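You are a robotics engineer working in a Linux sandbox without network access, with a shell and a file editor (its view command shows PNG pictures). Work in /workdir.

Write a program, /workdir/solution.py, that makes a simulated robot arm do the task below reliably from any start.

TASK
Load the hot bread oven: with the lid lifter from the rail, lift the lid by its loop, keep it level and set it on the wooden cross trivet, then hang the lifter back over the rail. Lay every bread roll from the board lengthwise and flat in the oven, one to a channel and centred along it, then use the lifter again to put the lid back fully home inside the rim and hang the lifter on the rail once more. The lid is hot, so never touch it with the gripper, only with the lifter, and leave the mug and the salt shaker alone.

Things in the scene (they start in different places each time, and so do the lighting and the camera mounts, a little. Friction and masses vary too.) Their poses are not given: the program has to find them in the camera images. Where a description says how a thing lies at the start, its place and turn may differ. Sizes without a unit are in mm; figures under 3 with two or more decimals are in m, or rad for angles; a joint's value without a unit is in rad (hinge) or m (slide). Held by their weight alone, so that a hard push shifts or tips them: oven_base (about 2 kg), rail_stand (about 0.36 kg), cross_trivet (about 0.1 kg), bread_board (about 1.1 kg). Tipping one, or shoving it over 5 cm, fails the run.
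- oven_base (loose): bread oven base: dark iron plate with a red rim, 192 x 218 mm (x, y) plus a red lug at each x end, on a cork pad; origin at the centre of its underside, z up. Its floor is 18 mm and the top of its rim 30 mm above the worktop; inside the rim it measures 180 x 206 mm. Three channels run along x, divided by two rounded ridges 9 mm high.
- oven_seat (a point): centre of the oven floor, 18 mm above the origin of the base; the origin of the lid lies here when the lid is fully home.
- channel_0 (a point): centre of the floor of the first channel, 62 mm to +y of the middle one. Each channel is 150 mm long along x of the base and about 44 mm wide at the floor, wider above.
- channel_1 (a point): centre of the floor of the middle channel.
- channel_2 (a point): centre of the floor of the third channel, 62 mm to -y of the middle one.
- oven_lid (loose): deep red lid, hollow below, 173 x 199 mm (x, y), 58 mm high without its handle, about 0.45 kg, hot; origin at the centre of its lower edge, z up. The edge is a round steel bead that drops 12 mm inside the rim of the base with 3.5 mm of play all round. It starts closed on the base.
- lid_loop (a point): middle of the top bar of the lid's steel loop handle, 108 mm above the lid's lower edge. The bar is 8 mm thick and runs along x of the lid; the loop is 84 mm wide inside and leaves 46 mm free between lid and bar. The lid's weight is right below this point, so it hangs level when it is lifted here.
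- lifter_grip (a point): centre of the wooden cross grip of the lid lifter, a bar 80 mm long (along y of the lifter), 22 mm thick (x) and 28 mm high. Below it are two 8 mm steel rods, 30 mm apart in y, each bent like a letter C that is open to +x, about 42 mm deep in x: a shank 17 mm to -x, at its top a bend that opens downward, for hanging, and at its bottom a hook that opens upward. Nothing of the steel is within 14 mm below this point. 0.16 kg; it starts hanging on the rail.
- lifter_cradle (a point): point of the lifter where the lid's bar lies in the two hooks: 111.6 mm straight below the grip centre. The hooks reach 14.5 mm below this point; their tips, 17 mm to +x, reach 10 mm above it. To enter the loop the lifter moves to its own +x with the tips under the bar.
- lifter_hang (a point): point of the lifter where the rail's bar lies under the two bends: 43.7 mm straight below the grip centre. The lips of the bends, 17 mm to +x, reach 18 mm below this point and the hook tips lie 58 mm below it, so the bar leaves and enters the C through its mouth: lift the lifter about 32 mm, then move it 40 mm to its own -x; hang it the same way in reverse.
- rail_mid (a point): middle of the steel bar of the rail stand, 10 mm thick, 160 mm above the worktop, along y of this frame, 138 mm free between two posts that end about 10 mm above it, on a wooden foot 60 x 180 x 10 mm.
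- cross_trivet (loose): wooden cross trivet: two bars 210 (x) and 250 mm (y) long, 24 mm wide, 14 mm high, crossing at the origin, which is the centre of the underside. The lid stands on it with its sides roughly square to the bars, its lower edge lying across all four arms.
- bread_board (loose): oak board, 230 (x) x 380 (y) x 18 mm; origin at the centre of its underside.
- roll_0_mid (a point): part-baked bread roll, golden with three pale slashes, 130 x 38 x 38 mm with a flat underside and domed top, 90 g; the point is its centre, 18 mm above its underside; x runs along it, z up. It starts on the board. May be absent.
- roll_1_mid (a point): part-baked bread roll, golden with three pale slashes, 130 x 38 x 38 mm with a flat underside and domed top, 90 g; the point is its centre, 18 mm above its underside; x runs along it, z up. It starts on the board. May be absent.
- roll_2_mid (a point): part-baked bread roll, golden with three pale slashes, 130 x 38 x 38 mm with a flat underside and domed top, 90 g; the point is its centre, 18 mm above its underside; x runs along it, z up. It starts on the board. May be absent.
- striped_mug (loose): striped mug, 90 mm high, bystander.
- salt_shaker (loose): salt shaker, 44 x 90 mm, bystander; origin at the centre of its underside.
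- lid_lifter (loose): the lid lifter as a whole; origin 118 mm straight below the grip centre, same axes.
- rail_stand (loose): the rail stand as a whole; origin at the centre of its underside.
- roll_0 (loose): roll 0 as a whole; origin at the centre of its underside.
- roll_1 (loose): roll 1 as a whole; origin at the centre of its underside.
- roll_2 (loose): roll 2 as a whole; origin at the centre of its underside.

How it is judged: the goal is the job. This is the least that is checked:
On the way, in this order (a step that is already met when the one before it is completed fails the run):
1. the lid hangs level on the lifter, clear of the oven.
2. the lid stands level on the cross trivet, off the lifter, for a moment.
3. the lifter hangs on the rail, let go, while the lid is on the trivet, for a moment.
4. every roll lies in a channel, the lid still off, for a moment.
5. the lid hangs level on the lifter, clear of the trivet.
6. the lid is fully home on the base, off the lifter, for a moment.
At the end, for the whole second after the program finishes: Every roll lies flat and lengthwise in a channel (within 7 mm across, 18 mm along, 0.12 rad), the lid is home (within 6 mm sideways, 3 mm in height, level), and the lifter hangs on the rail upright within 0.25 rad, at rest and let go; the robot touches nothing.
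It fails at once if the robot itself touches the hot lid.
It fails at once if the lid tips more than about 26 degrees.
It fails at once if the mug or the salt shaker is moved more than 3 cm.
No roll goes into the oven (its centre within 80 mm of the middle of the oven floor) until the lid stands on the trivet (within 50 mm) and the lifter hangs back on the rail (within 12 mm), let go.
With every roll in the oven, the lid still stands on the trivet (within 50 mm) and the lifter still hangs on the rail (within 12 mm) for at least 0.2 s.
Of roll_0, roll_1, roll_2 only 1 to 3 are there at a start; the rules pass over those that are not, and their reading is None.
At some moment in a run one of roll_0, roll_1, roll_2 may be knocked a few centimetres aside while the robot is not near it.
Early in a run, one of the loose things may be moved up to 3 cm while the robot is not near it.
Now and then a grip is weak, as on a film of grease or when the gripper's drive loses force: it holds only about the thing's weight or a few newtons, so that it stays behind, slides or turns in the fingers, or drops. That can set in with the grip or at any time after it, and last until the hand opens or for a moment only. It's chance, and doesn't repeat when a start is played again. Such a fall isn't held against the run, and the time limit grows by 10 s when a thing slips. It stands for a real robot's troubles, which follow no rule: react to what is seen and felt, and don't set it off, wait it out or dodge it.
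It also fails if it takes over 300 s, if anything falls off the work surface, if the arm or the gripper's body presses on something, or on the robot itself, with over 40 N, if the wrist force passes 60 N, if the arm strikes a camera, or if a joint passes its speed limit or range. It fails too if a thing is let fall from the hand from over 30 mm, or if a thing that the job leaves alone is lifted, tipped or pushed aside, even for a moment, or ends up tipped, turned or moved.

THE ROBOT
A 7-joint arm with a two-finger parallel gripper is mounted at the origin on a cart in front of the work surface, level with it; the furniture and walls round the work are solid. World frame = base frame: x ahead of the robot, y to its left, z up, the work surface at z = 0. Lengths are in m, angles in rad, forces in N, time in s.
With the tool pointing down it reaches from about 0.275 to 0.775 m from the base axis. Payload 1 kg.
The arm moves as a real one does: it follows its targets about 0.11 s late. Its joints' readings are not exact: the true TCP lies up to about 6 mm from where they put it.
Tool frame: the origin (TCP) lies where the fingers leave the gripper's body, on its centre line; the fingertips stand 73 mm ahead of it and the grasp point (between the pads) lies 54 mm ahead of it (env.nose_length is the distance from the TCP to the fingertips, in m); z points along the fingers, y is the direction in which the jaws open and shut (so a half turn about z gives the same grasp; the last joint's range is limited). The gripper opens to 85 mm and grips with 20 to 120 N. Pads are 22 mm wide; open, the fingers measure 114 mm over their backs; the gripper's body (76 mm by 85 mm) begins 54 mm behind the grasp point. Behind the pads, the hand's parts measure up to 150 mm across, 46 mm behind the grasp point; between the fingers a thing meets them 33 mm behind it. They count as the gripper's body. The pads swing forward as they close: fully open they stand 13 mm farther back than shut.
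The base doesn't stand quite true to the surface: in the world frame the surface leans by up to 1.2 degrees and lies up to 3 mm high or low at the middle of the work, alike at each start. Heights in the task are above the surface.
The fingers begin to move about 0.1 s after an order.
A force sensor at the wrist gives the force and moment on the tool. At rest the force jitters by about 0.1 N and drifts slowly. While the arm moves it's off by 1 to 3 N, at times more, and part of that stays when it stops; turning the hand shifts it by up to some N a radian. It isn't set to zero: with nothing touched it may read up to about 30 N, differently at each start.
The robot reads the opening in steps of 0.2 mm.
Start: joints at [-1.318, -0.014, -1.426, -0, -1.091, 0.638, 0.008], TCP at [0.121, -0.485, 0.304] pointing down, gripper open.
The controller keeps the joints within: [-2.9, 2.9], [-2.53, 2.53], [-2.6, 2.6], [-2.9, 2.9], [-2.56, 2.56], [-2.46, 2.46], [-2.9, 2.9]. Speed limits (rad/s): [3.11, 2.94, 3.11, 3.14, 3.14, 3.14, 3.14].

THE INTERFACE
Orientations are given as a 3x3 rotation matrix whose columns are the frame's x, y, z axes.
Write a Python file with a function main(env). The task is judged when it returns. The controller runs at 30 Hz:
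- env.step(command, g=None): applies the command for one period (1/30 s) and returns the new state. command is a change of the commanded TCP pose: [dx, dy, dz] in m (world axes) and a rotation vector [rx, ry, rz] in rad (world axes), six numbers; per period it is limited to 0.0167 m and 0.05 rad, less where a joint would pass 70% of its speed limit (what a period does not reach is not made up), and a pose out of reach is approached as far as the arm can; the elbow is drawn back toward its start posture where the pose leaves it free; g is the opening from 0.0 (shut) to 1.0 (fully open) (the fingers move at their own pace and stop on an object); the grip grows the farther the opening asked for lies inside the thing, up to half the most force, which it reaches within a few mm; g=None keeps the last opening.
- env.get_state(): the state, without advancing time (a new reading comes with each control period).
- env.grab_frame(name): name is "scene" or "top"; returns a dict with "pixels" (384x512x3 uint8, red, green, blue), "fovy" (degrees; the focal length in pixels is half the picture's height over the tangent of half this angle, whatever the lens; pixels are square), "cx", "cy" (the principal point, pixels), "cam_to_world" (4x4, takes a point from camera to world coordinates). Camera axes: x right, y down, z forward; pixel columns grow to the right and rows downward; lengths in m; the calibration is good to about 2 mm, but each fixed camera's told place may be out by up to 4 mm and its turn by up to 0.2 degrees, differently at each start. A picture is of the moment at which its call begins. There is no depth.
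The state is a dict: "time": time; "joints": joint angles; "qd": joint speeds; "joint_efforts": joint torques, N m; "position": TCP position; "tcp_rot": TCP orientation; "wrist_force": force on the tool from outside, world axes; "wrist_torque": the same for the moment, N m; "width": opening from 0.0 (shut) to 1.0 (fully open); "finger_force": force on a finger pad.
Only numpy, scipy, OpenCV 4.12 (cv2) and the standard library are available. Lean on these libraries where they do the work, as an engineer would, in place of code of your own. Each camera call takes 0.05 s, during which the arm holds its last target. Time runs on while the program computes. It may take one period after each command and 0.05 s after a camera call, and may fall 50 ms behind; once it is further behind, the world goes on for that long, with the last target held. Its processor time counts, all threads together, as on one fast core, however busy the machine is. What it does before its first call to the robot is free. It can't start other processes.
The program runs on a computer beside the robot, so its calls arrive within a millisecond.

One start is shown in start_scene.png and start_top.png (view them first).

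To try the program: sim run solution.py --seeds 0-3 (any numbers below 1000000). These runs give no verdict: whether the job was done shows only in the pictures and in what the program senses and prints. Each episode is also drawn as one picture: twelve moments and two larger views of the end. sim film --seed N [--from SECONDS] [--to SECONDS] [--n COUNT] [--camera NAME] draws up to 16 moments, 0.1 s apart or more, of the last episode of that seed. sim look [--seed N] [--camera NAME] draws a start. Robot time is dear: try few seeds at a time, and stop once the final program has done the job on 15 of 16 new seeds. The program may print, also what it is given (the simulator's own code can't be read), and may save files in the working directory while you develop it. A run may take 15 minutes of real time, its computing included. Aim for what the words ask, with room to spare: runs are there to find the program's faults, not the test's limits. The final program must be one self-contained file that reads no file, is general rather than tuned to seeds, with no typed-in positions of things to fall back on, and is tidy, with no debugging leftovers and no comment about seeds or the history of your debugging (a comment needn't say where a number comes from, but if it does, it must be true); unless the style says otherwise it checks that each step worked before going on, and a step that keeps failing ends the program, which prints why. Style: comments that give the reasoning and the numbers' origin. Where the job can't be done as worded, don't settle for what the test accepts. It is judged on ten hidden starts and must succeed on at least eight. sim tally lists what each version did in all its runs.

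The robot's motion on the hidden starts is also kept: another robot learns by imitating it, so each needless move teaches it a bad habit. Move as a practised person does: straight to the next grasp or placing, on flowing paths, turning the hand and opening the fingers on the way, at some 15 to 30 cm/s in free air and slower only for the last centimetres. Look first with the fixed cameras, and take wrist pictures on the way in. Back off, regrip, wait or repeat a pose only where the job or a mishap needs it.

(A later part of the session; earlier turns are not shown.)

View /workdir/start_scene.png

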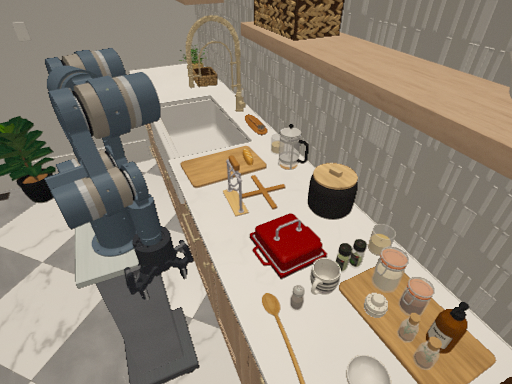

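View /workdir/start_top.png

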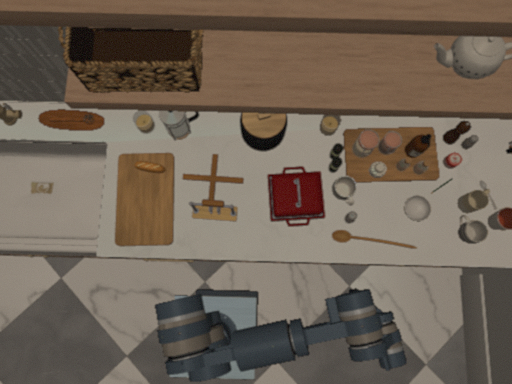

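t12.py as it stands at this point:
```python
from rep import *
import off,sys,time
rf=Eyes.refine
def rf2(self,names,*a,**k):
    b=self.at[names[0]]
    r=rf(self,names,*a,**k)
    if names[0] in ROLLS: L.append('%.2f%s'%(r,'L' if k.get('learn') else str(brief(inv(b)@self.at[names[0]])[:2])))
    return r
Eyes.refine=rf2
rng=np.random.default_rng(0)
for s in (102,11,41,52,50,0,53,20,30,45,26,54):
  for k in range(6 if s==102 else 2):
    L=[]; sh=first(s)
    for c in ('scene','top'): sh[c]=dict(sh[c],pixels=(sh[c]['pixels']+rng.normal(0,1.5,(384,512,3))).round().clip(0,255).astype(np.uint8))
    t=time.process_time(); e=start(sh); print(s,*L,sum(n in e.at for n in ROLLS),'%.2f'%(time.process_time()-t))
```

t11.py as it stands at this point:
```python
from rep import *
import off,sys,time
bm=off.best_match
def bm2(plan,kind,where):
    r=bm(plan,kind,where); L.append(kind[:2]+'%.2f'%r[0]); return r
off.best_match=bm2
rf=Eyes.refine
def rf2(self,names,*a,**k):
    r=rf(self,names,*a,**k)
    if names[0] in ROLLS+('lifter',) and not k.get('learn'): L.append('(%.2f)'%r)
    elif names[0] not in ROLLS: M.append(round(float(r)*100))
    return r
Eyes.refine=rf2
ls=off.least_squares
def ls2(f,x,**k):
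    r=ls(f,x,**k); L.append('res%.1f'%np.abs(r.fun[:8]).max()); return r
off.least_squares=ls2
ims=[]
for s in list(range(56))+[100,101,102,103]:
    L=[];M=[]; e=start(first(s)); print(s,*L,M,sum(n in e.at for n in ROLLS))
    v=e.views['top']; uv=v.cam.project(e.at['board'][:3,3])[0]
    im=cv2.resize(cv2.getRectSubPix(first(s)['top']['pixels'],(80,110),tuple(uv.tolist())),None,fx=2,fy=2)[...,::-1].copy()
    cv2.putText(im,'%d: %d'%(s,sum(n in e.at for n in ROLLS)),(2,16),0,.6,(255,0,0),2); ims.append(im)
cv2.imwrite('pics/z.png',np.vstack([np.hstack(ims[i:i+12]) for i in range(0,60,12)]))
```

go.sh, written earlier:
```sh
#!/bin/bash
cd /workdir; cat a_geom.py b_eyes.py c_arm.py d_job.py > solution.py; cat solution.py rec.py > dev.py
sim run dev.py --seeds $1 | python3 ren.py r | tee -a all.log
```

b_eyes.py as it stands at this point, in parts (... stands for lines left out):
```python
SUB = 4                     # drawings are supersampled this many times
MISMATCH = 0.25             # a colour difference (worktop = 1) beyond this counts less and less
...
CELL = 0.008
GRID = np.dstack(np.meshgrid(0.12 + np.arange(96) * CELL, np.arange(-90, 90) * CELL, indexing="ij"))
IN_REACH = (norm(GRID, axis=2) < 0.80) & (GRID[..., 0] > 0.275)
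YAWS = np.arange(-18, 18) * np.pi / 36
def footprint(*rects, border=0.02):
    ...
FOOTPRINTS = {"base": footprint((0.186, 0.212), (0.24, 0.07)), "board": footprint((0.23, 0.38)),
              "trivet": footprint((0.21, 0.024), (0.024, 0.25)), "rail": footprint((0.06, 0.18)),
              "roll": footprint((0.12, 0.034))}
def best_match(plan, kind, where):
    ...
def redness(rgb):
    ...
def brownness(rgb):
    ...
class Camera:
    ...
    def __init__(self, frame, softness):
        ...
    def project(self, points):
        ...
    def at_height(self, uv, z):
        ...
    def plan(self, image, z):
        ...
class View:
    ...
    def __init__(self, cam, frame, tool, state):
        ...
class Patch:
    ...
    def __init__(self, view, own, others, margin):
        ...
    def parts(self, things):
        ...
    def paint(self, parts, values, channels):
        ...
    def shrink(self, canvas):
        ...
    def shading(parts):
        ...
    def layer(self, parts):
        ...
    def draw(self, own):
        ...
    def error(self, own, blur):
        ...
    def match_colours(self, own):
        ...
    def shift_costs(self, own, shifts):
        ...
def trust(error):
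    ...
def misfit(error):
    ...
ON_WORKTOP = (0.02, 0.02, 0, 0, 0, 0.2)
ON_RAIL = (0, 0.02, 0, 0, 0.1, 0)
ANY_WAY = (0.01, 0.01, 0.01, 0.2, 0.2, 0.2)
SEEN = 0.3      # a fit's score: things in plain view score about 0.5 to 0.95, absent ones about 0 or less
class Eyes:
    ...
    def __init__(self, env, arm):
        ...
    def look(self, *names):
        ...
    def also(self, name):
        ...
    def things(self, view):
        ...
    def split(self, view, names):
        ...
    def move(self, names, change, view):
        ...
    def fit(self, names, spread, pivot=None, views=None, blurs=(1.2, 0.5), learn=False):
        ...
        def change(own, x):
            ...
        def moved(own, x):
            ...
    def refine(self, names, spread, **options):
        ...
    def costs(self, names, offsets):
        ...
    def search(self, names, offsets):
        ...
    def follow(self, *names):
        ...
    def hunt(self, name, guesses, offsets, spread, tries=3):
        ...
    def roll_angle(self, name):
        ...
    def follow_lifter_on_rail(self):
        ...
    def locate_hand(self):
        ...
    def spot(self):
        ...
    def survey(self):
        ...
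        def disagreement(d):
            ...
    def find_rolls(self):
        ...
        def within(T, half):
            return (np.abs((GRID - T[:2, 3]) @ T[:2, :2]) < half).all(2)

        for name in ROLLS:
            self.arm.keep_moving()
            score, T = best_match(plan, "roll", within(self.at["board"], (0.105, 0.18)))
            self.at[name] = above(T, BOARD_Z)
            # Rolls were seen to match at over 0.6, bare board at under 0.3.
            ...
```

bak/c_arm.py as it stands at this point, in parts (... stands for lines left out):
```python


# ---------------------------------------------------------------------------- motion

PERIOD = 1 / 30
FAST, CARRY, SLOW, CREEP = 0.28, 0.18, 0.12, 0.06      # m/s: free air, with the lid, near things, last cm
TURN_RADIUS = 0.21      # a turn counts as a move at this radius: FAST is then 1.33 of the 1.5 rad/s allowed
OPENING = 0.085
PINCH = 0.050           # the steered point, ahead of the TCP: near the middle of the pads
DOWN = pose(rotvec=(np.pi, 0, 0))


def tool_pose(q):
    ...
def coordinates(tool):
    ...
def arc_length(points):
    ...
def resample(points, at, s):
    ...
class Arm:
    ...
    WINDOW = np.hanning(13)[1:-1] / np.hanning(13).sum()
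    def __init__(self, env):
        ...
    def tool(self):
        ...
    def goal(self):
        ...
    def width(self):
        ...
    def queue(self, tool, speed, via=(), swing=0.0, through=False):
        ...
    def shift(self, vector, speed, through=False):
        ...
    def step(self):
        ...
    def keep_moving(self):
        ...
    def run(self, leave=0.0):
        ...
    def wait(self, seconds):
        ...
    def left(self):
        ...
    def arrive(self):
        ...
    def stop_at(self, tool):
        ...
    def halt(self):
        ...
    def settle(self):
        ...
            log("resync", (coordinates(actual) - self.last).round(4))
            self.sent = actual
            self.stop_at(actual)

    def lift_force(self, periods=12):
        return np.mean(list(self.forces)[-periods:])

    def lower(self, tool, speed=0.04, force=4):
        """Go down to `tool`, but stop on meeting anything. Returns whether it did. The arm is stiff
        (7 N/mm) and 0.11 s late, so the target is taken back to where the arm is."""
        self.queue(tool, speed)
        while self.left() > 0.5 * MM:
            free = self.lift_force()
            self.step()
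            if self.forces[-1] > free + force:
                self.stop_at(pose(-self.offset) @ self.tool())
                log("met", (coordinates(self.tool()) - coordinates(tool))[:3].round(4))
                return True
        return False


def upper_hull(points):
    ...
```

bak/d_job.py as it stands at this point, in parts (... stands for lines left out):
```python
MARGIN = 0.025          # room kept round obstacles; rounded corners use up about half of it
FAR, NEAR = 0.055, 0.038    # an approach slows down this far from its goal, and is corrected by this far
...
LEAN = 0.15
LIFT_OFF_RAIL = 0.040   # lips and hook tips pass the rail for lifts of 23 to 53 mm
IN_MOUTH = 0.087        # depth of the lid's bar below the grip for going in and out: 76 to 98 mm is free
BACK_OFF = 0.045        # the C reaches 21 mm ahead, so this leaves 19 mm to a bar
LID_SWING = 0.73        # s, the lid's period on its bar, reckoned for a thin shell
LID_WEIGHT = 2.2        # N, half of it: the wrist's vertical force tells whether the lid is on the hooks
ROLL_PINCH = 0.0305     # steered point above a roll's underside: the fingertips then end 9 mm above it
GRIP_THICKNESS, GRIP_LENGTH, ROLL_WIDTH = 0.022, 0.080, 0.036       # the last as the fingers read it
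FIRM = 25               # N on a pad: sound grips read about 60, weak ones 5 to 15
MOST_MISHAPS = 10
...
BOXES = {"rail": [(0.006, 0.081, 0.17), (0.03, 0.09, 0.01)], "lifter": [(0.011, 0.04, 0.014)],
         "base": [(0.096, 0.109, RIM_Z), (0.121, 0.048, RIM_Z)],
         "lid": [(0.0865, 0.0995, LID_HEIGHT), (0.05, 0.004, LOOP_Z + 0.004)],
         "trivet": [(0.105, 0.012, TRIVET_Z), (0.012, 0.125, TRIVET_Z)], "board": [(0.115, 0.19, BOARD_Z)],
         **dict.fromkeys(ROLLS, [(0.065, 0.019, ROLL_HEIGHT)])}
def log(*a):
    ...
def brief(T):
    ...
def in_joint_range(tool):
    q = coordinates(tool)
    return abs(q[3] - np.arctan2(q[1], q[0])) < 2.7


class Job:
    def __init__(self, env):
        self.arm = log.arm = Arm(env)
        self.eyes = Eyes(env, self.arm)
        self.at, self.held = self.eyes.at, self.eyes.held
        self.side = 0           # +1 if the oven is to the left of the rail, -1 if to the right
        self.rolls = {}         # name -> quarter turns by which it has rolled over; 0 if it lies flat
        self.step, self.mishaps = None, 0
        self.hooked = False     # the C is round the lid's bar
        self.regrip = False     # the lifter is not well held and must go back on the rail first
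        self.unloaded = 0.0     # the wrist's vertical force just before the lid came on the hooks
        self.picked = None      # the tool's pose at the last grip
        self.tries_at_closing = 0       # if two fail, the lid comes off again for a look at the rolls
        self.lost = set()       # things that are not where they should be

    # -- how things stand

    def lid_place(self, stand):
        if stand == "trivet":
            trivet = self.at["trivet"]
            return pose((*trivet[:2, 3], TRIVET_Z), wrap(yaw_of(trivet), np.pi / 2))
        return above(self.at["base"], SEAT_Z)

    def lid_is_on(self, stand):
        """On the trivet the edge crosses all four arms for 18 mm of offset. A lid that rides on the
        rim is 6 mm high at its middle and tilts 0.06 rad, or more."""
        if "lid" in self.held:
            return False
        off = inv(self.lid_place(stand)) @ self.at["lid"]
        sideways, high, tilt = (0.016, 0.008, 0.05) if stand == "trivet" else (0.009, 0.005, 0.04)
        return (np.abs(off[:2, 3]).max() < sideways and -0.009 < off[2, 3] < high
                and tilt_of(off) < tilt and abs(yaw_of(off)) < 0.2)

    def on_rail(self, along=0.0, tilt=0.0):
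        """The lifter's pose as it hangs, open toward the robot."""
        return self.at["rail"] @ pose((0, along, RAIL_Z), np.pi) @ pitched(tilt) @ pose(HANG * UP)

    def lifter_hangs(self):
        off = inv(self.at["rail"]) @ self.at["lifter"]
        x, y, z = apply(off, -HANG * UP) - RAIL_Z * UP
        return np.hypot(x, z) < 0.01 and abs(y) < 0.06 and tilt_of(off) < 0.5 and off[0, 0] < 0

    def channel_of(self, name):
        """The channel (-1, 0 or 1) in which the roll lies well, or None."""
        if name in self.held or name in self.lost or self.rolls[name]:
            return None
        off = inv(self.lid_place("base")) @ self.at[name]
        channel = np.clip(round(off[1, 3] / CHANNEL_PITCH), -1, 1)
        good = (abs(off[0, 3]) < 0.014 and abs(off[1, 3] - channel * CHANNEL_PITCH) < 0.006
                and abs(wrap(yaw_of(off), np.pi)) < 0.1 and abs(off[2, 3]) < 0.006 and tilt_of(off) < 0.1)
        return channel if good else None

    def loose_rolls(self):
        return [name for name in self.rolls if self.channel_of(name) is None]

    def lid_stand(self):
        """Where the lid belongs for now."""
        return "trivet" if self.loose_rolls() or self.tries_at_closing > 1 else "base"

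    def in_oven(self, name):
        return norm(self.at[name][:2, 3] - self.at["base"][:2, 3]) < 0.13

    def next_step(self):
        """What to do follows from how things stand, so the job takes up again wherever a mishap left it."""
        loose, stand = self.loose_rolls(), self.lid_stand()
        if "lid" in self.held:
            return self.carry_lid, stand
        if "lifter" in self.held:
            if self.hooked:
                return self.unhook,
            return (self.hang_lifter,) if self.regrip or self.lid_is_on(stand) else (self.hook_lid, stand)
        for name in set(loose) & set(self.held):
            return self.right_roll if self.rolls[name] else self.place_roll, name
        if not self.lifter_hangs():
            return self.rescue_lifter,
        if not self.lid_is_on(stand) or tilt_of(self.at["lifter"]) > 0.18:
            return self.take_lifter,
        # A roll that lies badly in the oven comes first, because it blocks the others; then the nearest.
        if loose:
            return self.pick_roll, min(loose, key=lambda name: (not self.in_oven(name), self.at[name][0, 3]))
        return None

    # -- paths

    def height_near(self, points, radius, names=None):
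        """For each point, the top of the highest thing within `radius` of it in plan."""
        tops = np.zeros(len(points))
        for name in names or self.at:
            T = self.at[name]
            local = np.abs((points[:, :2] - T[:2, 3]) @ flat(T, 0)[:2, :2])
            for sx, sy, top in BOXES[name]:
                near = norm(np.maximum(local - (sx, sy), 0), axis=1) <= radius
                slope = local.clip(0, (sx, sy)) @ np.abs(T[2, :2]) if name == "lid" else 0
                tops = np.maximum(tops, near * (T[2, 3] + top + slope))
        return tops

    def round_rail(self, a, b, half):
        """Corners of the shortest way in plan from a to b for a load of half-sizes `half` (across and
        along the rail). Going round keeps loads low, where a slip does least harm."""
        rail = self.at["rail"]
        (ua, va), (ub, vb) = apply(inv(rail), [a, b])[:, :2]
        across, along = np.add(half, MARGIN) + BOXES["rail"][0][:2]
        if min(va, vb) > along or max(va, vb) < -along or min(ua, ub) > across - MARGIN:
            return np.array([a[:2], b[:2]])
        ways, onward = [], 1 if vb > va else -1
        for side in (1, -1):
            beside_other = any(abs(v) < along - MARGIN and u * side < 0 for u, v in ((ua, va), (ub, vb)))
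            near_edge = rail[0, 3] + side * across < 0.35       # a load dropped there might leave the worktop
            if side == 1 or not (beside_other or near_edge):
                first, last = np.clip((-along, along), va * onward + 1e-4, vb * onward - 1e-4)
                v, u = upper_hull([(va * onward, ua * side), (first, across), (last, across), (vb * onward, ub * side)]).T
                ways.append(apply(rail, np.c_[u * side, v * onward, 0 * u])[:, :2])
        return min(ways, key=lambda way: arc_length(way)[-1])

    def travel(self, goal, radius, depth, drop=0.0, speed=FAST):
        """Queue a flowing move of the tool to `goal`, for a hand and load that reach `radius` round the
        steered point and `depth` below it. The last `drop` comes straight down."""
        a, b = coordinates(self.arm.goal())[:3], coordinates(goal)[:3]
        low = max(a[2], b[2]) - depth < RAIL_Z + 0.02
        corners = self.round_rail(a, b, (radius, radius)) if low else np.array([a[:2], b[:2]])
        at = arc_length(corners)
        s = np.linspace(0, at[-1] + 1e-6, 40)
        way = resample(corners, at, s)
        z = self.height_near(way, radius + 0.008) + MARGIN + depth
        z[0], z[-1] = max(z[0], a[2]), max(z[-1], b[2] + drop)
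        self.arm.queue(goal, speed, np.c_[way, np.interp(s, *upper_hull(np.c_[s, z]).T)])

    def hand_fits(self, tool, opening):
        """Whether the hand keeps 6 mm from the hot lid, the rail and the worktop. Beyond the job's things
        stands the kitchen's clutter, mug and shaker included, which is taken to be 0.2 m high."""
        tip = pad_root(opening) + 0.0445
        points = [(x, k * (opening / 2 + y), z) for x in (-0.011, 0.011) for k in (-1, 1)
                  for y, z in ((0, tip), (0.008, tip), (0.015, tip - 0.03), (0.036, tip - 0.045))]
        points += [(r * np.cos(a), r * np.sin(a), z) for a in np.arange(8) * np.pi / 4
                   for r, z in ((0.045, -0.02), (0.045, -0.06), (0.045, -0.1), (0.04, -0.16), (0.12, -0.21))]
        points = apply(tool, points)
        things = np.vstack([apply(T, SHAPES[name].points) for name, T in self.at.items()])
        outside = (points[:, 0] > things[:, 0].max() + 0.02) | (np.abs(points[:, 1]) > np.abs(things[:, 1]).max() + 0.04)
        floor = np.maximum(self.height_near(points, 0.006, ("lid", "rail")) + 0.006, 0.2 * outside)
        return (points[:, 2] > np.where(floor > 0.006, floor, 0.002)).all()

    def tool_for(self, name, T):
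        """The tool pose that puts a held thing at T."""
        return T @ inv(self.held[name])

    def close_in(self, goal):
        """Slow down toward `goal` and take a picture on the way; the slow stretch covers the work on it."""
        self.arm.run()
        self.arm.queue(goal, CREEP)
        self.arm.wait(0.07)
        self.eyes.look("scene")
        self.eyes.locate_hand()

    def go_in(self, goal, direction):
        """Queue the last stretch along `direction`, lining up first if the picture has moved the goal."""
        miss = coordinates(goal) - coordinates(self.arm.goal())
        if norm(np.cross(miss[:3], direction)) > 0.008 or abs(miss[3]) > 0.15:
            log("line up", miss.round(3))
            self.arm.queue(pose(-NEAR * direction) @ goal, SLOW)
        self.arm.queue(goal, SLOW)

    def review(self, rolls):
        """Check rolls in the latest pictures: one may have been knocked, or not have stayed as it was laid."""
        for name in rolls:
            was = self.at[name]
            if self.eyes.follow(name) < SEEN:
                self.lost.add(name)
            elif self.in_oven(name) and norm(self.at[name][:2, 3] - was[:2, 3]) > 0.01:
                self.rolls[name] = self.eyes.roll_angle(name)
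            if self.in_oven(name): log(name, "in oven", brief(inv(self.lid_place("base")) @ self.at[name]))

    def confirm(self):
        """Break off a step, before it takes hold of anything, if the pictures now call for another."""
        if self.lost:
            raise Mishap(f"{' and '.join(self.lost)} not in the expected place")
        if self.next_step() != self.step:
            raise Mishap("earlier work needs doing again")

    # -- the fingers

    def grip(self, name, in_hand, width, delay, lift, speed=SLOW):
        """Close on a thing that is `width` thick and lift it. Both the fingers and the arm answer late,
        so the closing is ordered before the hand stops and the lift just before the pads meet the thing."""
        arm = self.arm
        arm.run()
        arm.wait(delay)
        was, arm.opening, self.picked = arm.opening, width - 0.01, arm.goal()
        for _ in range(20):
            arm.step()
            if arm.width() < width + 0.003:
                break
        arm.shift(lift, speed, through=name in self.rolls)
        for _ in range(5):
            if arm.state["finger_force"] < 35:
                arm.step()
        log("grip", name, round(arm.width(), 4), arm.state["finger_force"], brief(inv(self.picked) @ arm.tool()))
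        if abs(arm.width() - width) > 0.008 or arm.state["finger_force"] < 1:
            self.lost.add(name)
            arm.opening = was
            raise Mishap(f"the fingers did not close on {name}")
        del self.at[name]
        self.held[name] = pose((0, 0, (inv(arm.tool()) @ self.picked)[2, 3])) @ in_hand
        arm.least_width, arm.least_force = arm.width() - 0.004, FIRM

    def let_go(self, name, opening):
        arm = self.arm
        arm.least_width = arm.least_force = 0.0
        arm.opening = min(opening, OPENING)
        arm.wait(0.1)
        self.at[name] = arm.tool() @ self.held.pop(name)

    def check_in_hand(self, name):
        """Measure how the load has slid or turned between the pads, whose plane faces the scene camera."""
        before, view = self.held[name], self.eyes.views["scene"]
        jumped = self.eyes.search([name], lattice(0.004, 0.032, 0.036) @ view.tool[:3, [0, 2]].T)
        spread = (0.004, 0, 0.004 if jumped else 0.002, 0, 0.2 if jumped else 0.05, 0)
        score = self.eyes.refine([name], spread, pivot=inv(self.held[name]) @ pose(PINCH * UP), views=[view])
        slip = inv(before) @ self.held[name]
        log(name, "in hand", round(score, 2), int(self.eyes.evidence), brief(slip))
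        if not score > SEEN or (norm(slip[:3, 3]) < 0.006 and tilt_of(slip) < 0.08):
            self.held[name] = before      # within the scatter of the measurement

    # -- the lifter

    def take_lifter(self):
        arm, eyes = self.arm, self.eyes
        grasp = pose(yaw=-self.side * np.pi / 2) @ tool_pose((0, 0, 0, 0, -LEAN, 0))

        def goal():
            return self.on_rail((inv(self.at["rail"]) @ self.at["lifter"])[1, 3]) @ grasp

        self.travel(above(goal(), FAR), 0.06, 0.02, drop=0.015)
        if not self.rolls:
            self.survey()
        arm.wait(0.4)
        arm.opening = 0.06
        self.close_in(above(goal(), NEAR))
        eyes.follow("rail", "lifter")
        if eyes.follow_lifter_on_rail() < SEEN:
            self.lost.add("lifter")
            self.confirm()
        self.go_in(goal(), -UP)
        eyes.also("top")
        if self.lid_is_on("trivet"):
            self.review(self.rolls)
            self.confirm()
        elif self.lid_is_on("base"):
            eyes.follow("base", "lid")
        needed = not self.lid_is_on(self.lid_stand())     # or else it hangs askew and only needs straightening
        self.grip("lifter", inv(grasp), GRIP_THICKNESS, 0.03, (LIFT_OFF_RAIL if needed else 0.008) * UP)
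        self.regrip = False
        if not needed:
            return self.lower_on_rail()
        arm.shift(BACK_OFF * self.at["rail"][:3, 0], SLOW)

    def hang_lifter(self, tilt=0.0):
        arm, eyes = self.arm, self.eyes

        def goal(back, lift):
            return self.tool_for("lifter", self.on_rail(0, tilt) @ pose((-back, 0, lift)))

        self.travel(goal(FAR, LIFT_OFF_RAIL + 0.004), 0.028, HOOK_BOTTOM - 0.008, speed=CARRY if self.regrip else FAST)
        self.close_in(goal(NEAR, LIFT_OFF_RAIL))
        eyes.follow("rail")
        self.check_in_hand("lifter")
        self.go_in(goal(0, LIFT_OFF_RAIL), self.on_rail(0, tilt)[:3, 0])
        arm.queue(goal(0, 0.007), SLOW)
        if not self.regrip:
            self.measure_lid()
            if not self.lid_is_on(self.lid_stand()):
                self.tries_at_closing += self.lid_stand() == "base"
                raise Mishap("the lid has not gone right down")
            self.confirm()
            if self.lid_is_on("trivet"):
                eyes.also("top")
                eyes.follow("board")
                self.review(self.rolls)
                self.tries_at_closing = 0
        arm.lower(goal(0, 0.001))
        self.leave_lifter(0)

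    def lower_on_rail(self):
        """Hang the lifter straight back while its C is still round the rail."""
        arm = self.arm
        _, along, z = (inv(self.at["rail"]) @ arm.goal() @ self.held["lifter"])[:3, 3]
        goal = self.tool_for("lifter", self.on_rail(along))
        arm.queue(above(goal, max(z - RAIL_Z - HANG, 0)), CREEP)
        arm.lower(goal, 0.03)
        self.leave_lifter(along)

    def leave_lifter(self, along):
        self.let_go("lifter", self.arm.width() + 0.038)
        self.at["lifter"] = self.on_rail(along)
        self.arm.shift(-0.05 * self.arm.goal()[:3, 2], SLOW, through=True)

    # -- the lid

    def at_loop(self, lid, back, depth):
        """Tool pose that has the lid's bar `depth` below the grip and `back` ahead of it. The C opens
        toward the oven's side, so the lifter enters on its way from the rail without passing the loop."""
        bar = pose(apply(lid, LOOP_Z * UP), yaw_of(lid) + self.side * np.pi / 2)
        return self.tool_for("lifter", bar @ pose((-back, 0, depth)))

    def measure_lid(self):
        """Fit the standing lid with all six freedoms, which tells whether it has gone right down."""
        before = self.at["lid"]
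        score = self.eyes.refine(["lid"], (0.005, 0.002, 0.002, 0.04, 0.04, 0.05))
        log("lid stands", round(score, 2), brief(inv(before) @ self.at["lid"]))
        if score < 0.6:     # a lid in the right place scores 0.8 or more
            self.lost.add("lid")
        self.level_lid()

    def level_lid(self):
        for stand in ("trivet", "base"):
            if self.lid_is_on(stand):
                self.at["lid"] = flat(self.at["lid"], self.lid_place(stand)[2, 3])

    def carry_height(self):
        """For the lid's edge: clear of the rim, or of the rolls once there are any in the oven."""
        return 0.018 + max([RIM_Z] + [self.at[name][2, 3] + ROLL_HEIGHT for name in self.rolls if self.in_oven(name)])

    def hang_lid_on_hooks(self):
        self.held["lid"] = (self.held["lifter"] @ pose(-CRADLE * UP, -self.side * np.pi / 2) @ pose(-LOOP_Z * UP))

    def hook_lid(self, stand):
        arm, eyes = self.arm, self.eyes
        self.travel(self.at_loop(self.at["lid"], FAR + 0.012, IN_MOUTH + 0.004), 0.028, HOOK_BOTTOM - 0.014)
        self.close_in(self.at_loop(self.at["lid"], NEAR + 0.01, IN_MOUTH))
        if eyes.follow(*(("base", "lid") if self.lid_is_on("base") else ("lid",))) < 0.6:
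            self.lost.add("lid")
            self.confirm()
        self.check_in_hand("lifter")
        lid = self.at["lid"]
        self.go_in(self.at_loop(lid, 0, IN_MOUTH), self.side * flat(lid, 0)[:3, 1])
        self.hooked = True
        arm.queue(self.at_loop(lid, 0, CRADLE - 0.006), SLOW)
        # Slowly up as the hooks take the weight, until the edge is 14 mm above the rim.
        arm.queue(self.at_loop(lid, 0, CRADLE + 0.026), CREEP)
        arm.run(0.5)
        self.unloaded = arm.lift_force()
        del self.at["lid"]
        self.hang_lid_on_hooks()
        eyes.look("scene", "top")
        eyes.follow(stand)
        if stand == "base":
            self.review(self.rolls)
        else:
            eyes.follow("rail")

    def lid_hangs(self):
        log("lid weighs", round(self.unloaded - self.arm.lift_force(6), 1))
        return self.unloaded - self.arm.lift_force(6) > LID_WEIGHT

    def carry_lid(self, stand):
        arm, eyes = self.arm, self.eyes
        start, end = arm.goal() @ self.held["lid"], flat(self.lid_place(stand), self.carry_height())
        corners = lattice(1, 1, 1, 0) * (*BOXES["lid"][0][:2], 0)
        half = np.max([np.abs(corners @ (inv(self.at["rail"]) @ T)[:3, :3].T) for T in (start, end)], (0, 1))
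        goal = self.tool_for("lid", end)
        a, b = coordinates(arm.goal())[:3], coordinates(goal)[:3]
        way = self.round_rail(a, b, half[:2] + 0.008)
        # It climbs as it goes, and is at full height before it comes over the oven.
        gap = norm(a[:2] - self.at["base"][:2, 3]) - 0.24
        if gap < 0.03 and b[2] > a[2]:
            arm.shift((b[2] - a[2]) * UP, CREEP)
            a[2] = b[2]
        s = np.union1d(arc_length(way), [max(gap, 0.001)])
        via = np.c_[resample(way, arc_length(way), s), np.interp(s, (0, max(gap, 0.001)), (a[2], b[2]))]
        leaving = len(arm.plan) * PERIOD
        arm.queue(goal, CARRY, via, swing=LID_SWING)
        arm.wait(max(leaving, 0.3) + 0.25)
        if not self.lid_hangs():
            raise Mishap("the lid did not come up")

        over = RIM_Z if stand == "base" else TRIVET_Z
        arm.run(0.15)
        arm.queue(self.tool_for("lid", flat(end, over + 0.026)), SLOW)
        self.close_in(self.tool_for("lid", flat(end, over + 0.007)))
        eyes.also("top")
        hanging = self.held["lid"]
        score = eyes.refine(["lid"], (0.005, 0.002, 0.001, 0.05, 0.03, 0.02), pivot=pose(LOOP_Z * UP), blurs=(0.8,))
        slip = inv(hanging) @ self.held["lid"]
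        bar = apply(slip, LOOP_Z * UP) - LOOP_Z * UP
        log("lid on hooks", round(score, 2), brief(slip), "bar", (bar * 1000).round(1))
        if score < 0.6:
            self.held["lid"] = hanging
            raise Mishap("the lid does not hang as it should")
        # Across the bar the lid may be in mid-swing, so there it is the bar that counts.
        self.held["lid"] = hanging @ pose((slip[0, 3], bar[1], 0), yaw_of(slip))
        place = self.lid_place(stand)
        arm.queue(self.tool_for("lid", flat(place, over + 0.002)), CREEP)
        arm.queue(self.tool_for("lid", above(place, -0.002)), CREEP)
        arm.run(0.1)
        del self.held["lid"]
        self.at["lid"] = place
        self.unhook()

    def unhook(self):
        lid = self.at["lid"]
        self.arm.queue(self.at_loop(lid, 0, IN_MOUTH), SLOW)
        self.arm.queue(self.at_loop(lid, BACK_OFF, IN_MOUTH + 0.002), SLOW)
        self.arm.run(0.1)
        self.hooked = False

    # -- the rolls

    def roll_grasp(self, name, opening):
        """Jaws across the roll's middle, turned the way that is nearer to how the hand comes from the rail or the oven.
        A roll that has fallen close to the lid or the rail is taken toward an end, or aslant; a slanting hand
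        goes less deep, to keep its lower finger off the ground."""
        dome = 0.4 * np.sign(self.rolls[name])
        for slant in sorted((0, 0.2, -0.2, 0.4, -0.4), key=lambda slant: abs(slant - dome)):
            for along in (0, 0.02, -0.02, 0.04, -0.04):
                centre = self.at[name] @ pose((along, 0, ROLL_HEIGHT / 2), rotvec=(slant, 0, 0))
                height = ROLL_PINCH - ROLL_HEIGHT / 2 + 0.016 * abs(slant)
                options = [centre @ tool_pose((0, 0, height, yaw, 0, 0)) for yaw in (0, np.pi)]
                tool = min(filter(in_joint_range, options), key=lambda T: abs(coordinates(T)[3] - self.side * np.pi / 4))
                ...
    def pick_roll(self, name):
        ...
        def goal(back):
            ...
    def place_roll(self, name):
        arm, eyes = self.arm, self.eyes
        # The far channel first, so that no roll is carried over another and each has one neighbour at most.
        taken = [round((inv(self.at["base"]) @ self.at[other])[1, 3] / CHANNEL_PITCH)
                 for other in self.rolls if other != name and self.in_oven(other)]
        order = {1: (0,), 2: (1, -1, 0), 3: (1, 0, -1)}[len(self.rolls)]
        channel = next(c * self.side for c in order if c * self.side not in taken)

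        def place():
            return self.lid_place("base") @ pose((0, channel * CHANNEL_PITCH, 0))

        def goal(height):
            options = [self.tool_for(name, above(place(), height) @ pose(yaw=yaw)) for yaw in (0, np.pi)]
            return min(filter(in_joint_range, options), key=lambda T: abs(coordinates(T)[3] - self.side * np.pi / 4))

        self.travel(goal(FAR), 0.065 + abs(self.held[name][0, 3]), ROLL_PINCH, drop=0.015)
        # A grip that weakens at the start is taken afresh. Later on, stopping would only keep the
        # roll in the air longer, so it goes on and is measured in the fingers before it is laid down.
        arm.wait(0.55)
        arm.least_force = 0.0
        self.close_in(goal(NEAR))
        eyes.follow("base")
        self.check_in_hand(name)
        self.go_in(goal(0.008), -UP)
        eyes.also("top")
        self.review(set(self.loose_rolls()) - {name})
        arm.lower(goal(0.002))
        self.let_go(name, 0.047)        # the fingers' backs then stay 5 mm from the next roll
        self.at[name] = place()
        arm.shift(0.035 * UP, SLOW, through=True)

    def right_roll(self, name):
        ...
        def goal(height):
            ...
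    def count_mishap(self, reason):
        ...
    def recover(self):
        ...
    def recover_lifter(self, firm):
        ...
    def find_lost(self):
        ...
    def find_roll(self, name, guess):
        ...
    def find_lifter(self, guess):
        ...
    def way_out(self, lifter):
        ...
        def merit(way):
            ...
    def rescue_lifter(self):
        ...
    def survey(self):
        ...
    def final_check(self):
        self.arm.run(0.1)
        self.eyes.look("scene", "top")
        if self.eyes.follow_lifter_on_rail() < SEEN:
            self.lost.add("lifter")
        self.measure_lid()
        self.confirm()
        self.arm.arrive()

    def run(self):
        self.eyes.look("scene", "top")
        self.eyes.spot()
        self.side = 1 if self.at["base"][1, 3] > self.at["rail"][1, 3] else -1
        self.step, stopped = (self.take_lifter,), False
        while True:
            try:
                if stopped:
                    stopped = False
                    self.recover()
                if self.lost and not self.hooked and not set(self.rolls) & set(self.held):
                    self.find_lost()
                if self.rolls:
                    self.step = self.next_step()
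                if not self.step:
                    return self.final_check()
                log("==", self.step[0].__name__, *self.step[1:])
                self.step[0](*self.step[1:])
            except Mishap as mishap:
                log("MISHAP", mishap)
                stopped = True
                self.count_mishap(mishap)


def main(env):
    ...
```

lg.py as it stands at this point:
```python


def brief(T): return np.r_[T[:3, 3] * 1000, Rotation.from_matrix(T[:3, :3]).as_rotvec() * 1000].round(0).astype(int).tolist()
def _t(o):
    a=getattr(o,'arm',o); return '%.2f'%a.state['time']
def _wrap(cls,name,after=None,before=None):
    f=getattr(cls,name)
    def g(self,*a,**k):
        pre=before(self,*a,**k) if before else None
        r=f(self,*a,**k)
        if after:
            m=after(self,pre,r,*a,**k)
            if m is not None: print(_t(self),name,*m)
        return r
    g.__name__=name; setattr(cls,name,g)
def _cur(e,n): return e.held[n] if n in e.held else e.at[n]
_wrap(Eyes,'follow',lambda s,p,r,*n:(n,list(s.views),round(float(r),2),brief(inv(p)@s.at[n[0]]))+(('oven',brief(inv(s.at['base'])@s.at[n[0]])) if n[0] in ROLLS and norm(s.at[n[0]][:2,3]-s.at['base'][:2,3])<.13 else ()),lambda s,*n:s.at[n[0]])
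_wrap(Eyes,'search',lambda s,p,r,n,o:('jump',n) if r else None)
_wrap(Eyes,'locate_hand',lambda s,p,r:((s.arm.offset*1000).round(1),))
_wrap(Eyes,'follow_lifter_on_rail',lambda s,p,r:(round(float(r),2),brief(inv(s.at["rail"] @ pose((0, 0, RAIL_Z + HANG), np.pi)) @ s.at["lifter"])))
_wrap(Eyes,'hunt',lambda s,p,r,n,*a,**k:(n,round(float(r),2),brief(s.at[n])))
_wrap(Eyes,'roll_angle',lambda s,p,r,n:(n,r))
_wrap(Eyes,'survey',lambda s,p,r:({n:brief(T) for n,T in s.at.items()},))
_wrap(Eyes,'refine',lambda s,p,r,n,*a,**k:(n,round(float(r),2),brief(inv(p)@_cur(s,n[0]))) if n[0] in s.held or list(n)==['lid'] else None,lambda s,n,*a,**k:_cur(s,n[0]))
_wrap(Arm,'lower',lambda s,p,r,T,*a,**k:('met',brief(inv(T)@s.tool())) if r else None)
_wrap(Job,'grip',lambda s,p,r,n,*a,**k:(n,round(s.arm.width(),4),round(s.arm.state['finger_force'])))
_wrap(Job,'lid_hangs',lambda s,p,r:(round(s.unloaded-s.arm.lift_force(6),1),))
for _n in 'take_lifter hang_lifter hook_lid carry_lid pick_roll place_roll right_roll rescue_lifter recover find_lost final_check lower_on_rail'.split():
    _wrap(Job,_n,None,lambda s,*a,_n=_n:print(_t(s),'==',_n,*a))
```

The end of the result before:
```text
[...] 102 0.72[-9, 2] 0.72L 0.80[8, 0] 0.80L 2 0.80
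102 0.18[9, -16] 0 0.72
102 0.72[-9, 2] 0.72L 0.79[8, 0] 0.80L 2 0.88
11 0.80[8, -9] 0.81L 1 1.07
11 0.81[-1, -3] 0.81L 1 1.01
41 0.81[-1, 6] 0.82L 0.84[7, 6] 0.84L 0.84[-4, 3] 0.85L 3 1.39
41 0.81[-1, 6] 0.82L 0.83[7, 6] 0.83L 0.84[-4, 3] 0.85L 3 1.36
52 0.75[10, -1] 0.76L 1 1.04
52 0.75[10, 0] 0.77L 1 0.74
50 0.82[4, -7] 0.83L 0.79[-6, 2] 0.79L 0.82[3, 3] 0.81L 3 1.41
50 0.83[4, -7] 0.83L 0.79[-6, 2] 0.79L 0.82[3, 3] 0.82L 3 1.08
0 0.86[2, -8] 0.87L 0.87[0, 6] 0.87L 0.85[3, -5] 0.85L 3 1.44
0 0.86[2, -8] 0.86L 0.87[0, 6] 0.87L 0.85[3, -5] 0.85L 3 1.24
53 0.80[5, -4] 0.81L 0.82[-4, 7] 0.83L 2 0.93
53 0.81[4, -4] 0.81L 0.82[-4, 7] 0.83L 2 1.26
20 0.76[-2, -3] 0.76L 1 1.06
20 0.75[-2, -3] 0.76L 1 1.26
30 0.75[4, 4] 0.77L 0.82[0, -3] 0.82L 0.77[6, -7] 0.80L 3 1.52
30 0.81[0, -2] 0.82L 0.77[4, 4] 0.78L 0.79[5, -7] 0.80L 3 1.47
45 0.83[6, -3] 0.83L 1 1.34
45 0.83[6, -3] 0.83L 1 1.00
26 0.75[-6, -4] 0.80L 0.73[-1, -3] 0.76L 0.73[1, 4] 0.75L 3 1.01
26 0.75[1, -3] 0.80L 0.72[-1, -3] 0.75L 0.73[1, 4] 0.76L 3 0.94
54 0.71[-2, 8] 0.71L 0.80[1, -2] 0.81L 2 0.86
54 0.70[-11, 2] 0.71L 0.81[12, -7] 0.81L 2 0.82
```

```bash
cd /workdir; export OMP_NUM_THREADS=1; python3 - <<'E'
F={f:open(f).read() for f in ('a_geom.py','b_eyes.py','c_arm.py','d_job.py')}
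def rep(f,a,b):
    assert F[f].count(a)==1,(f,F[f].count(a),a); F[f]=F[f].replace(a,b)
def cut(f,a,b,new=''):
    s=F[f]; i=s.index(a); j=s.index(b,i) if b else len(s); F[f]=s[:i]+new+s[j:]
A,B,C,D=F
cut(B,'            self.at[name] = above(T, BOARD_Z)\n',None,'''            if score < 0.42:        # rolls were seen to match at over 0.55, bare board at under 0.3
                break
            blob = plan * within(T, (0.08, 0.035))
            T[:2, 3] = np.average(GRID.reshape(-1, 2), 0, blob.ravel())
            plan[blob > 0] = 0
            # Crust and oak can be much alike in colour, so a fit may stray; then it is begun again to one side.
            for aside in (0, 0.005, -0.005):
                self.at[name] = T @ pose((0, aside, BOARD_Z))
                if self.refine([name], (0.006, 0.006, 0, 0, 0, 0.1), blurs=(1.2, 0.8, 0.5)) > 0.55:
                    self.refine([name], ON_WORKTOP, blurs=(0.5,), learn=True)
                    break
            else:
                self.at[name] = above(T, BOARD_Z)
''')
for f in F: open(f,'w').write(F[f])
E
python3 t12.py; python3 t11.py | awk '{printf "%s:%s ", $1,$NF}'
```

```text
102 0.70[9, -5] 0.72L 0.80[6, -3] 0.80L 2 1.36
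102 0.72[-10, 5] 0.72L 0.80[6, -3] 0.80L 2 1.26
102 0.71[10, -4] 0.72L 0.80[6, -3] 0.80L 2 1.31
102 0.72[-10, 4] 0.72L 0.80[6, -4] 0.80L 2 1.30
102 0.69[9, -5] 0.72L 0.80[6, -3] 0.80L 2 1.26
102 0.72[-10, 5] 0.72L 0.80[6, -3] 0.80L 2 1.28
11 0.81[4, -6] 0.81L 1 1.26
11 0.81[3, -6] 0.81L 1 1.15
41 0.82[5, 6] 0.81L 0.84[3, 5] 0.83L 0.85[-1, 7] 0.85L 3 1.45
41 0.82[4, 5] 0.81L 0.83[2, 5] 0.84L 0.85[0, 7] 0.85L 3 1.56
52 0.75[9, -1] 0.77L 1 0.84
52 0.76[8, -1] 0.77L 1 0.68
50 0.82[4, -7] 0.83L 0.78[-4, 3] 0.79L 0.81[-2, 4] 0.82L 3 1.14
50 0.83[4, -6] 0.83L 0.78[-5, 3] 0.79L 0.81[-3, 4] 0.81L 3 1.42
0 0.87[3, -6] 0.87L 0.87[1, 3] 0.87L 0.85[3, -4] 0.85L 3 1.38
0 0.86[2, -6] 0.86L 0.87[1, 2] 0.87L 0.85[4, -4] 0.85L 3 0.96
53 0.81[6, -5] 0.81L 0.83[-4, 4] 0.83L 2 1.00
53 0.81[6, -6] 0.81L 0.83[-4, 5] 0.83L 2 0.86
20 0.76[2, -2] 0.76L 1 0.71
20 0.76[2, -2] 0.76L 1 0.68
30 0.77[2, 2] 0.77L 0.81[-1, -5] 0.82L 0.79[4, -5] 0.80L 3 1.10
30 0.82[-2, -6] 0.82L 0.79[3, 3] 0.78L 0.80[4, -5] 0.80L 3 0.86
45 0.83[3, -7] 0.83L 1 0.69
45 0.82[3, -7] 0.83L 1 0.70
26 0.79[-2, -4] 0.81L 0.75[2, -3] 0.77L 0.77[1, 3] 0.78L 3 1.25
26 0.79[-2, -4] 0.80L 0.74[1, -3] 0.76L 0.77[2, 2] 0.78L 3 1.20
54 0.70[-5, 4] 0.71L 0.80[5, -4] 0.81L 2 0.76
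54 0.70[-7, 4] 0.71L 0.80[6, -4] 0.80L 2 0.78
0:3 1:1 2:2 3:1 4:3 5:1 6:3 7:1 8:1 9:3 10:2 11:1 12:2 13:1 14:2 15:1 16:1 17:3 18:2 19:3 20:1 21:2 22:1 23:2 24:1 25:2 26:3 27:1 28:2 29:1 30:3 31:2 32:2 33:3 34:1 35:3 36:2 37:3 38:3 39:2 40:1 41:3 42:2 43:1 44:2 45:1 46:1 47:2 48:2 49:3 50:3 51:2 52:1 53:2 54:2 55:3 100:3 101:3 102:2 103:3
```

```bash
cd /workdir; export OMP_NUM_THREADS=1; python3 - <<'E'
F={f:open(f).read() for f in ('a_geom.py','b_eyes.py','c_arm.py','d_job.py')}
def rep(f,a,b):
    assert F[f].count(a)==1,(f,F[f].count(a),a); F[f]=F[f].replace(a,b)
def cut(f,a,b,new=''):
    s=F[f]; i=s.index(a); j=s.index(b,i) if b else len(s); F[f]=s[:i]+new+s[j:]
A,B,C,D=F
rep(C,'''FAST, CARRY, SLOW, CREEP = 0.28, 0.18, 0.12, 0.06      # m/s: free air, with the lid, near things, last cm
''','''# m/s: in free air, with the lid, near things, for the last cm, and into contact
FAST, CARRY, SLOW, CREEP, TOUCH = 0.28, 0.18, 0.12, 0.06, 0.04
''')
rep(C,'speed=0.04, force=4','speed=TOUCH, force=4')
rep(D,'''        self.tries_at_closing = 0       # if two fail, the lid comes off again for a look at the rolls
''','''        self.tries_at_closing = 0       # if three fail, the lid goes back on the trivet for a look at the rolls
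        self.aim = np.zeros(3)          # correction to the lid's place in the base, learnt from those that fail
''')
rep(D,'self.tries_at_closing > 1','self.tries_at_closing > 2')
rep(D,'''        """On the trivet the edge crosses all four arms for 18 mm of offset. A lid that rides on the
        rim is 6 mm high at its middle and tilts 0.06 rad, or more."""''','''        """On the trivet the edge crosses all four arms for 18 mm of offset. A lid that is home is seen to
        within about 2 mm and 0.015 rad; one that rides on the rim is 6 mm high at its middle, or more."""''')
rep(D,'(0.009, 0.005, 0.04)','(0.006, 0.004, 0.028)')
cut(D,'''        arm.queue(goal(0, 0.007), SLOW)
''','''        arm.lower(goal(0, 0.001))''','''        arm.queue(goal(0, 0.012), SLOW)
        if not self.regrip and self.lid_is_on("trivet"):
            eyes.also("top")
            if eyes.follow("lid") < 0.6:
                self.lost.add("lid")
            self.confirm()
            eyes.follow("board")
            self.review(self.rolls)
            self.tries_at_closing = 0
''')
rep(D,'''"""Hang the lifter in the middle of the rail. The lid is checked first, while the lifter is still in hand."""''','''"""Hang the lifter in the middle of the rail, with a look ahead at the rolls if they are next."""''')
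cut(D,'    def measure_lid','    def level_lid','''    def fit_lid(self, pivot=None):
        """Fit the lid with all six freedoms, which takes both cameras. Returns whether it is seen where it
        should be, for which it scores 0.8 or more."""
        return not self.eyes.refine(["lid"], (0.01, 0.01, 0.01, 0.1, 0.1, 0.05), pivot=pivot, blurs=(1.0, 0.5)) < 0.6

    def measure_lid(self):
        """See whether the standing lid has gone right down."""
        self.eyes.look("scene", "top")
        if not self.fit_lid():
            self.lost.add("lid")
        self.level_lid()

''')
rep(D,'''        self.unloaded = arm.lift_force()
        del self.at["lid"]
''','''        self.unloaded, oven_is_open = arm.lift_force(), self.lid_is_on("trivet")
        del self.at["lid"]
''')
rep(D,'''        eyes.follow(stand)
        if stand == "base":
            self.review(self.rolls)
        else:
            eyes.follow("rail")
''','''        if stand == "trivet":
            eyes.follow("trivet")
            eyes.follow("rail")
        elif oven_is_open:
            eyes.follow("base")
            self.review(self.rolls)
''')
rep(D,'''        """Carry the lid low and without swing, measure how it hangs just above its stand, and set it down."""
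        arm, eyes = self.arm, self.eyes
''','''        """Carry the lid to its stand, low and without swing."""
        arm = self.arm
''')
cut(D,'''
        over = RIM_Z if stand''','    # -- the rolls','''        arm.run(0.15)
        self.set_lid_down(stand)

    def set_lid_down(self, stand):
        """An edge that touches the rim turns the lid about its bar and so drives itself farther out: only the
        3.5 mm of play count. Friction at the bar leaves the lid hanging as much as 0.035 rad askew, which is
        4 mm at the edge, so the edge is measured just above the rim and goes in slowly."""
        arm, over = self.arm, RIM_Z if stand == "base" else TRIVET_Z
        place = self.lid_place(stand) @ pose(self.aim * (stand == "base"))
        arm.queue(self.tool_for("lid", flat(place, over + 0.028)), SLOW)
        self.close_in(self.tool_for("lid", flat(place, over + 0.009)))
        self.eyes.also("top")
        hanging = self.held["lid"]
        seen = self.fit_lid(pose(LOOP_Z * UP))
        slip = inv(hanging) @ self.held["lid"]
        self.held["lid"] = hanging @ flat(slip, slip[2, 3]) if seen else hanging
        if not seen:
            raise Mishap("the lid does not hang as it should")
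        arm.queue(self.tool_for("lid", flat(place, over + 0.007)), CREEP)
        arm.queue(self.tool_for("lid", above(place, -0.004)), TOUCH if stand == "base" else CREEP)
        arm.run()
        # The hooks sink on while it is checked; they stay 12 mm or more above a lid that rides on the rim.
        arm.queue(self.tool_for("lid", above(place, -0.014)), TOUCH)
        arm.wait(0.1)
        del self.held["lid"]
        self.at["lid"] = place
        self.measure_lid()
        if not self.lid_is_on(stand):
            self.count_mishap("the lid has not gone right down")
            if stand == "base":
                self.tries_at_closing += 1
                self.aim[:2] -= np.clip((inv(place) @ self.at["lid"])[:2, 3] / 2, -0.003, 0.003)

    def unhook(self):
        """Drop the hooks below the bar and back out of the loop."""
        lid = self.at["lid"]
        self.arm.queue(self.at_loop(lid, 0, IN_MOUTH), SLOW)
        self.arm.queue(self.at_loop(lid, BACK_OFF, IN_MOUTH + 0.002), SLOW)
        self.arm.run(0.1)
        self.hooked = False

''')
rep(D,'''        self.go_in(goal(0.008), -UP)
''','''        self.go_in(goal(0.016), -UP)        # from here on it could meet a ridge
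''')
rep(D,'arm.lower(goal(0.002))','arm.lower(goal(0.003))')
rep(D,'''        self.eyes.look("scene", "top")
        if self.eyes.follow_lifter_on_rail() < SEEN:
            self.lost.add("lifter")
        self.measure_lid()
''','''        self.measure_lid()
        if self.eyes.follow_lifter_on_rail() < SEEN:
            self.lost.add("lifter")
''')
for f in F: open(f,'w').write(F[f])
E
sed -i 's/carry_lid pick_roll/carry_lid set_lid_down unhook pick_roll/' lg.py; ./go.sh 100,102,1,4 > last.log; grep -E "^seed|peaks|At |Done|Stopped|Error|File|refine \['lid|lid_hangs|met|jump|set_lid|unhook|mm" last.log | cut -c1-200; python3 t10.py 100 102 1 4
```

```text
seed 100: ran (57.18 s)
  peaks (forces smoothed over 0.04 s; joint_speed as a share of its limit): {'wrist_N': 22.14, 'joint_speed': 0.59}
    0.20 search jump ['lifter']
    8.52 lid_hangs 3.5
    10.82 == set_lid_down trivet
    11.48 refine ['lid'] 0.89 [-1, -5, -2, -29, 13, 4]
    12.32 refine ['lid'] 0.88 [2, -1, 6, -30, 0, -11]
    12.32 == unhook
    15.08 search jump ('roll2',)
    39.35 lower met [0, 0, -4, 0, 1, 0]
    46.93 lid_hangs 3.2
    49.07 == set_lid_down base
    50.03 refine ['lid'] 0.84 [1, -4, -1, -7, -7, -7]
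    51.20 refine ['lid'] 0.83 [1, 0, 0, 19, -9, 6]
    51.20 == unhook
    55.82 refine ['lid'] 0.83 [0, 0, -1, 4, -3, 2]
    Done.
      roll0 in channel 2: -1 mm along, -1 mm across, -0.01 rad askew
      roll1 in channel 1: -2 mm along, -2 mm across, -0.01 rad askew
      roll2 in channel 0: -2 mm along, -2 mm across, 0.00 rad askew
      lid home: 1 mm from the middle
seed 102: ran (87.68 s, 0.05 s of it while the program computed)
  peaks (forces smoothed over 0.04 s; joint_speed as a share of its limit): {'wrist_N': 22.58, 'joint_speed': 0.61}
    7.82 lid_hangs 5.8
    10.35 == set_lid_down trivet
    11.12 refine ['lid'] 0.89 [-1, 2, -6, 4, 8, -5]
    11.88 refine ['lid'] 0.87 [0, 0, 5, 1, 4, 2]
    11.88 == unhook
    14.72 search jump ('roll0',)
    38.27 lid_hangs 4.6
    40.73 == set_lid_down base
    41.57 refine ['lid'] 0.87 [-1, 0, 1, -16, 5, -6]
    42.93 refine ['lid'] 0.86 [1, -3, 4, -17, 3, -2]
    At 42.9 s: the lid has not gone right down.
    42.93 == unhook
    46.08 lid_hangs 4.8
    46.42 == set_lid_down base
    47.28 refine ['lid'] 0.87 [-2, -1, 2, -17, 11, -5]
    48.42 refine ['lid'] 0.84 [1, -3, 9, -8, -49, 5]
    At 48.4 s: the lid has not gone right down.
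    48.42 == unhook
    49.37 search jump ('lid',)
    51.57 lid_hangs 5.0
    51.97 == set_lid_down base
    52.87 refine ['lid'] 0.87 [4, 1, 1, -6, 13, -7]
    54.17 refine ['lid'] 0.84 [1, -1, 6, 38, 2, -2]
    At 54.2 s: the lid has not gone right down.
    54.17 == unhook
    57.32 lid_hangs 5.3
    59.85 == set_lid_down trivet
    60.75 refine ['lid'] 0.9 [-2, 2, -1, 1, 13, -5]
    61.52 refine ['lid'] 0.88 [0, 0, 5, -4, 8, 4]
    61.52 == unhook
    71.40 lid_hangs 4.8
    73.83 == set_lid_down base
    74.70 refine ['lid'] 0.86 [0, 0, 3, -18, 4, -7]
    76.07 refine ['lid'] 0.7 [3, 7, 7, 74, -16, 8]
    At 76.1 s: the lid has not gone right down.
    76.07 == unhook
    77.45 search jump ['lifter']
    79.48 lid_hangs 5.3
    79.85 == set_lid_down base
    80.72 refine ['lid'] 0.86 [-1, 3, 1, -3, 6, -8]
    82.02 refine ['lid'] 0.84 [3, -2, 3, -8, 1, 1]
    82.02 == unhook
    86.23 refine ['lid'] 0.91 [1, 2, 0, -9, 2, -1]
    Done.
      roll0 in channel 0: -3 mm along, -1 mm across, -0.00 rad askew
      roll1 in channel 2: -4 mm along, -1 mm across, -0.00 rad askew
      lid home: 1 mm from the middle
seed 1: ran (40.48 s)
  peaks (forces smoothed over 0.04 s; joint_speed as a share of its limit): {'wrist_N': 13.66, 'joint_speed': 0.62}
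    7.82 lid_hangs 3.6
    10.42 == set_lid_down trivet
    11.15 refine ['lid'] 0.91 [0, 1, -5, -22, 10, -3]
    11.98 refine ['lid'] 0.9 [1, 0, 6, -11, 4, -10]
    11.98 == unhook
    29.93 lid_hangs 4.3
    32.57 == set_lid_down base
    33.47 refine ['lid'] 0.89 [0, -2, -1, -10, -1, -5]
    34.73 refine ['lid'] 0.87 [0, -2, 2, -11, 4, 7]
    34.73 == unhook
    39.08 refine ['lid'] 0.87 [0, 1, 0, 6, 5, 0]
    Done.
      roll0 in channel 1: -3 mm along, -2 mm across, -0.01 rad askew
      lid home: 1 mm from the middle
seed 4: ran (56.45 s)
  peaks (forces smoothed over 0.04 s; joint_speed as a share of its limit): {'wrist_N': 24.66, 'joint_speed': 0.57}
    0.23 search jump ['lifter']
    7.67 search jump ('trivet',)
    8.52 lid_hangs 3.8
    10.98 == set_lid_down trivet
    11.75 refine ['lid'] 0.9 [0, -3, -3, -22, 5, 1]
    12.52 refine ['lid'] 0.91 [2, -1, 6, -13, -8, -8]
    12.52 == unhook
    45.87 lid_hangs 3.4
    48.27 == set_lid_down base
    49.20 refine ['lid'] 0.86 [0, 1, -2, -1, 8, -4]
    50.33 refine ['lid'] 0.85 [0, 0, 1, 20, 2, 0]
    50.33 == unhook
    55.05 refine ['lid'] 0.86 [0, 0, -2, 5, -1, -1]
    Done.
      roll0 in channel 2: -3 mm along, -2 mm across, 0.00 rad askew
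      roll1 in channel 1: -3 mm along, -2 mm across, -0.00 rad askew
      roll2 in channel 0: -4 mm along, -1 mm across, -0.01 rad askew
      lid home: 1 mm from the middle
seed 1 drawn, picture: /workdir/pics/film_100_1.png
seed 4 drawn, picture: /workdir/pics/film_100_4.png
seed 100 drawn, picture: /workdir/pics/film_100_100.png
seed 102 drawn, picture: /workdir/pics/film_100_102.png
100 11.2 set on trivet unload z 4.1..0.4 [0 0 0 0 0 0 3 4 4 4 4 4 4 4 3 3 4 4 3 4 4 4]
100 49.6 set on base   unload z 2.5..0.0 [0 0 0 0 1 2 3]
   final 2 0.83 [0, 0, -2, 2, 0, 7]
   final 1 0.94 [0, -3, 6, -5, -1, 4]
   start 0.84 [1, 2, 0, 12, -2, 3]
102 10.8 set on trivet unload z 3.9..3.1 [ 0 -1  0  0 -1  0  5  5  5  5  5  4  4  5  5  5  5  5  5]
102 41.3 set on base   unload z 2.3..0.1 [0 1 0 0 0 1 5 5 5 5 6 5]
102 47.0 set on base   unload z 12.7..11.1 [0 0 0 1 0 1 3 6 6 5 3 5 6 6 5 5 5 6]
102 52.5 set on base   unload z 12.7..11.5 [1 0 0 0 0 0 3 3 5 4 4 4 3 3 3 2 5 5]
102 60.5 set on trivet unload z 1.2..-0.7 [-1  0  0  0  0 -1  5  5  5  6  5  5  5  5  5  5  5  5  5  6  6  6]
102 74.4 set on base   unload z 11.6..10.5 [1 0 0 0 1 0 5 4 5 5 5 5 5 5 5 5 5 5 5 6]
102 80.4 set on base   unload z 7.4..6.0 [ 1  0  0  0  0  1  3  5 -1  1  6  5  5  5  6]
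   final 2 0.91 [0, 1, 0, -8, 1, 0]
   final 1 0.95 [1, 1, 0, -10, -3, 0]
   start 0.91 [1, 0, 0, -8, -1, -1]
1 10.8 set on trivet unload z 3.2..2.6 [ 0  0 -1 -1  0  0  4  5  5  4  4  4  4  4  3  4  4  4  5]
1 33.1 set on base   unload z 3.4..0.3 [0 0 0 0 0 0 4 4 4 5]
   final 2 0.87 [0, 0, -1, 7, 5, 6]
   final 1 0.91 [0, -1, -1, 1, 13, 5]
   start 0.88 [1, 0, 0, -4, -1, -3]
4 11.4 set on trivet unload z 0.7..-0.0 [ 0  0  1  1 -1  1  4  5  4  4  4  4  4  4  4  4  4  4  4  4]
4 48.8 set on base   unload z 2.9..1.7 [0 0 0 0 1 2 3 4 4]
   final 2 0.86 [0, 0, -2, 5, 0, -1]
   final 1 0.9 [0, -1, -4, -11, 13, -4]
   start 0.86 [0, 0, -1, -8, 1, -1]
```

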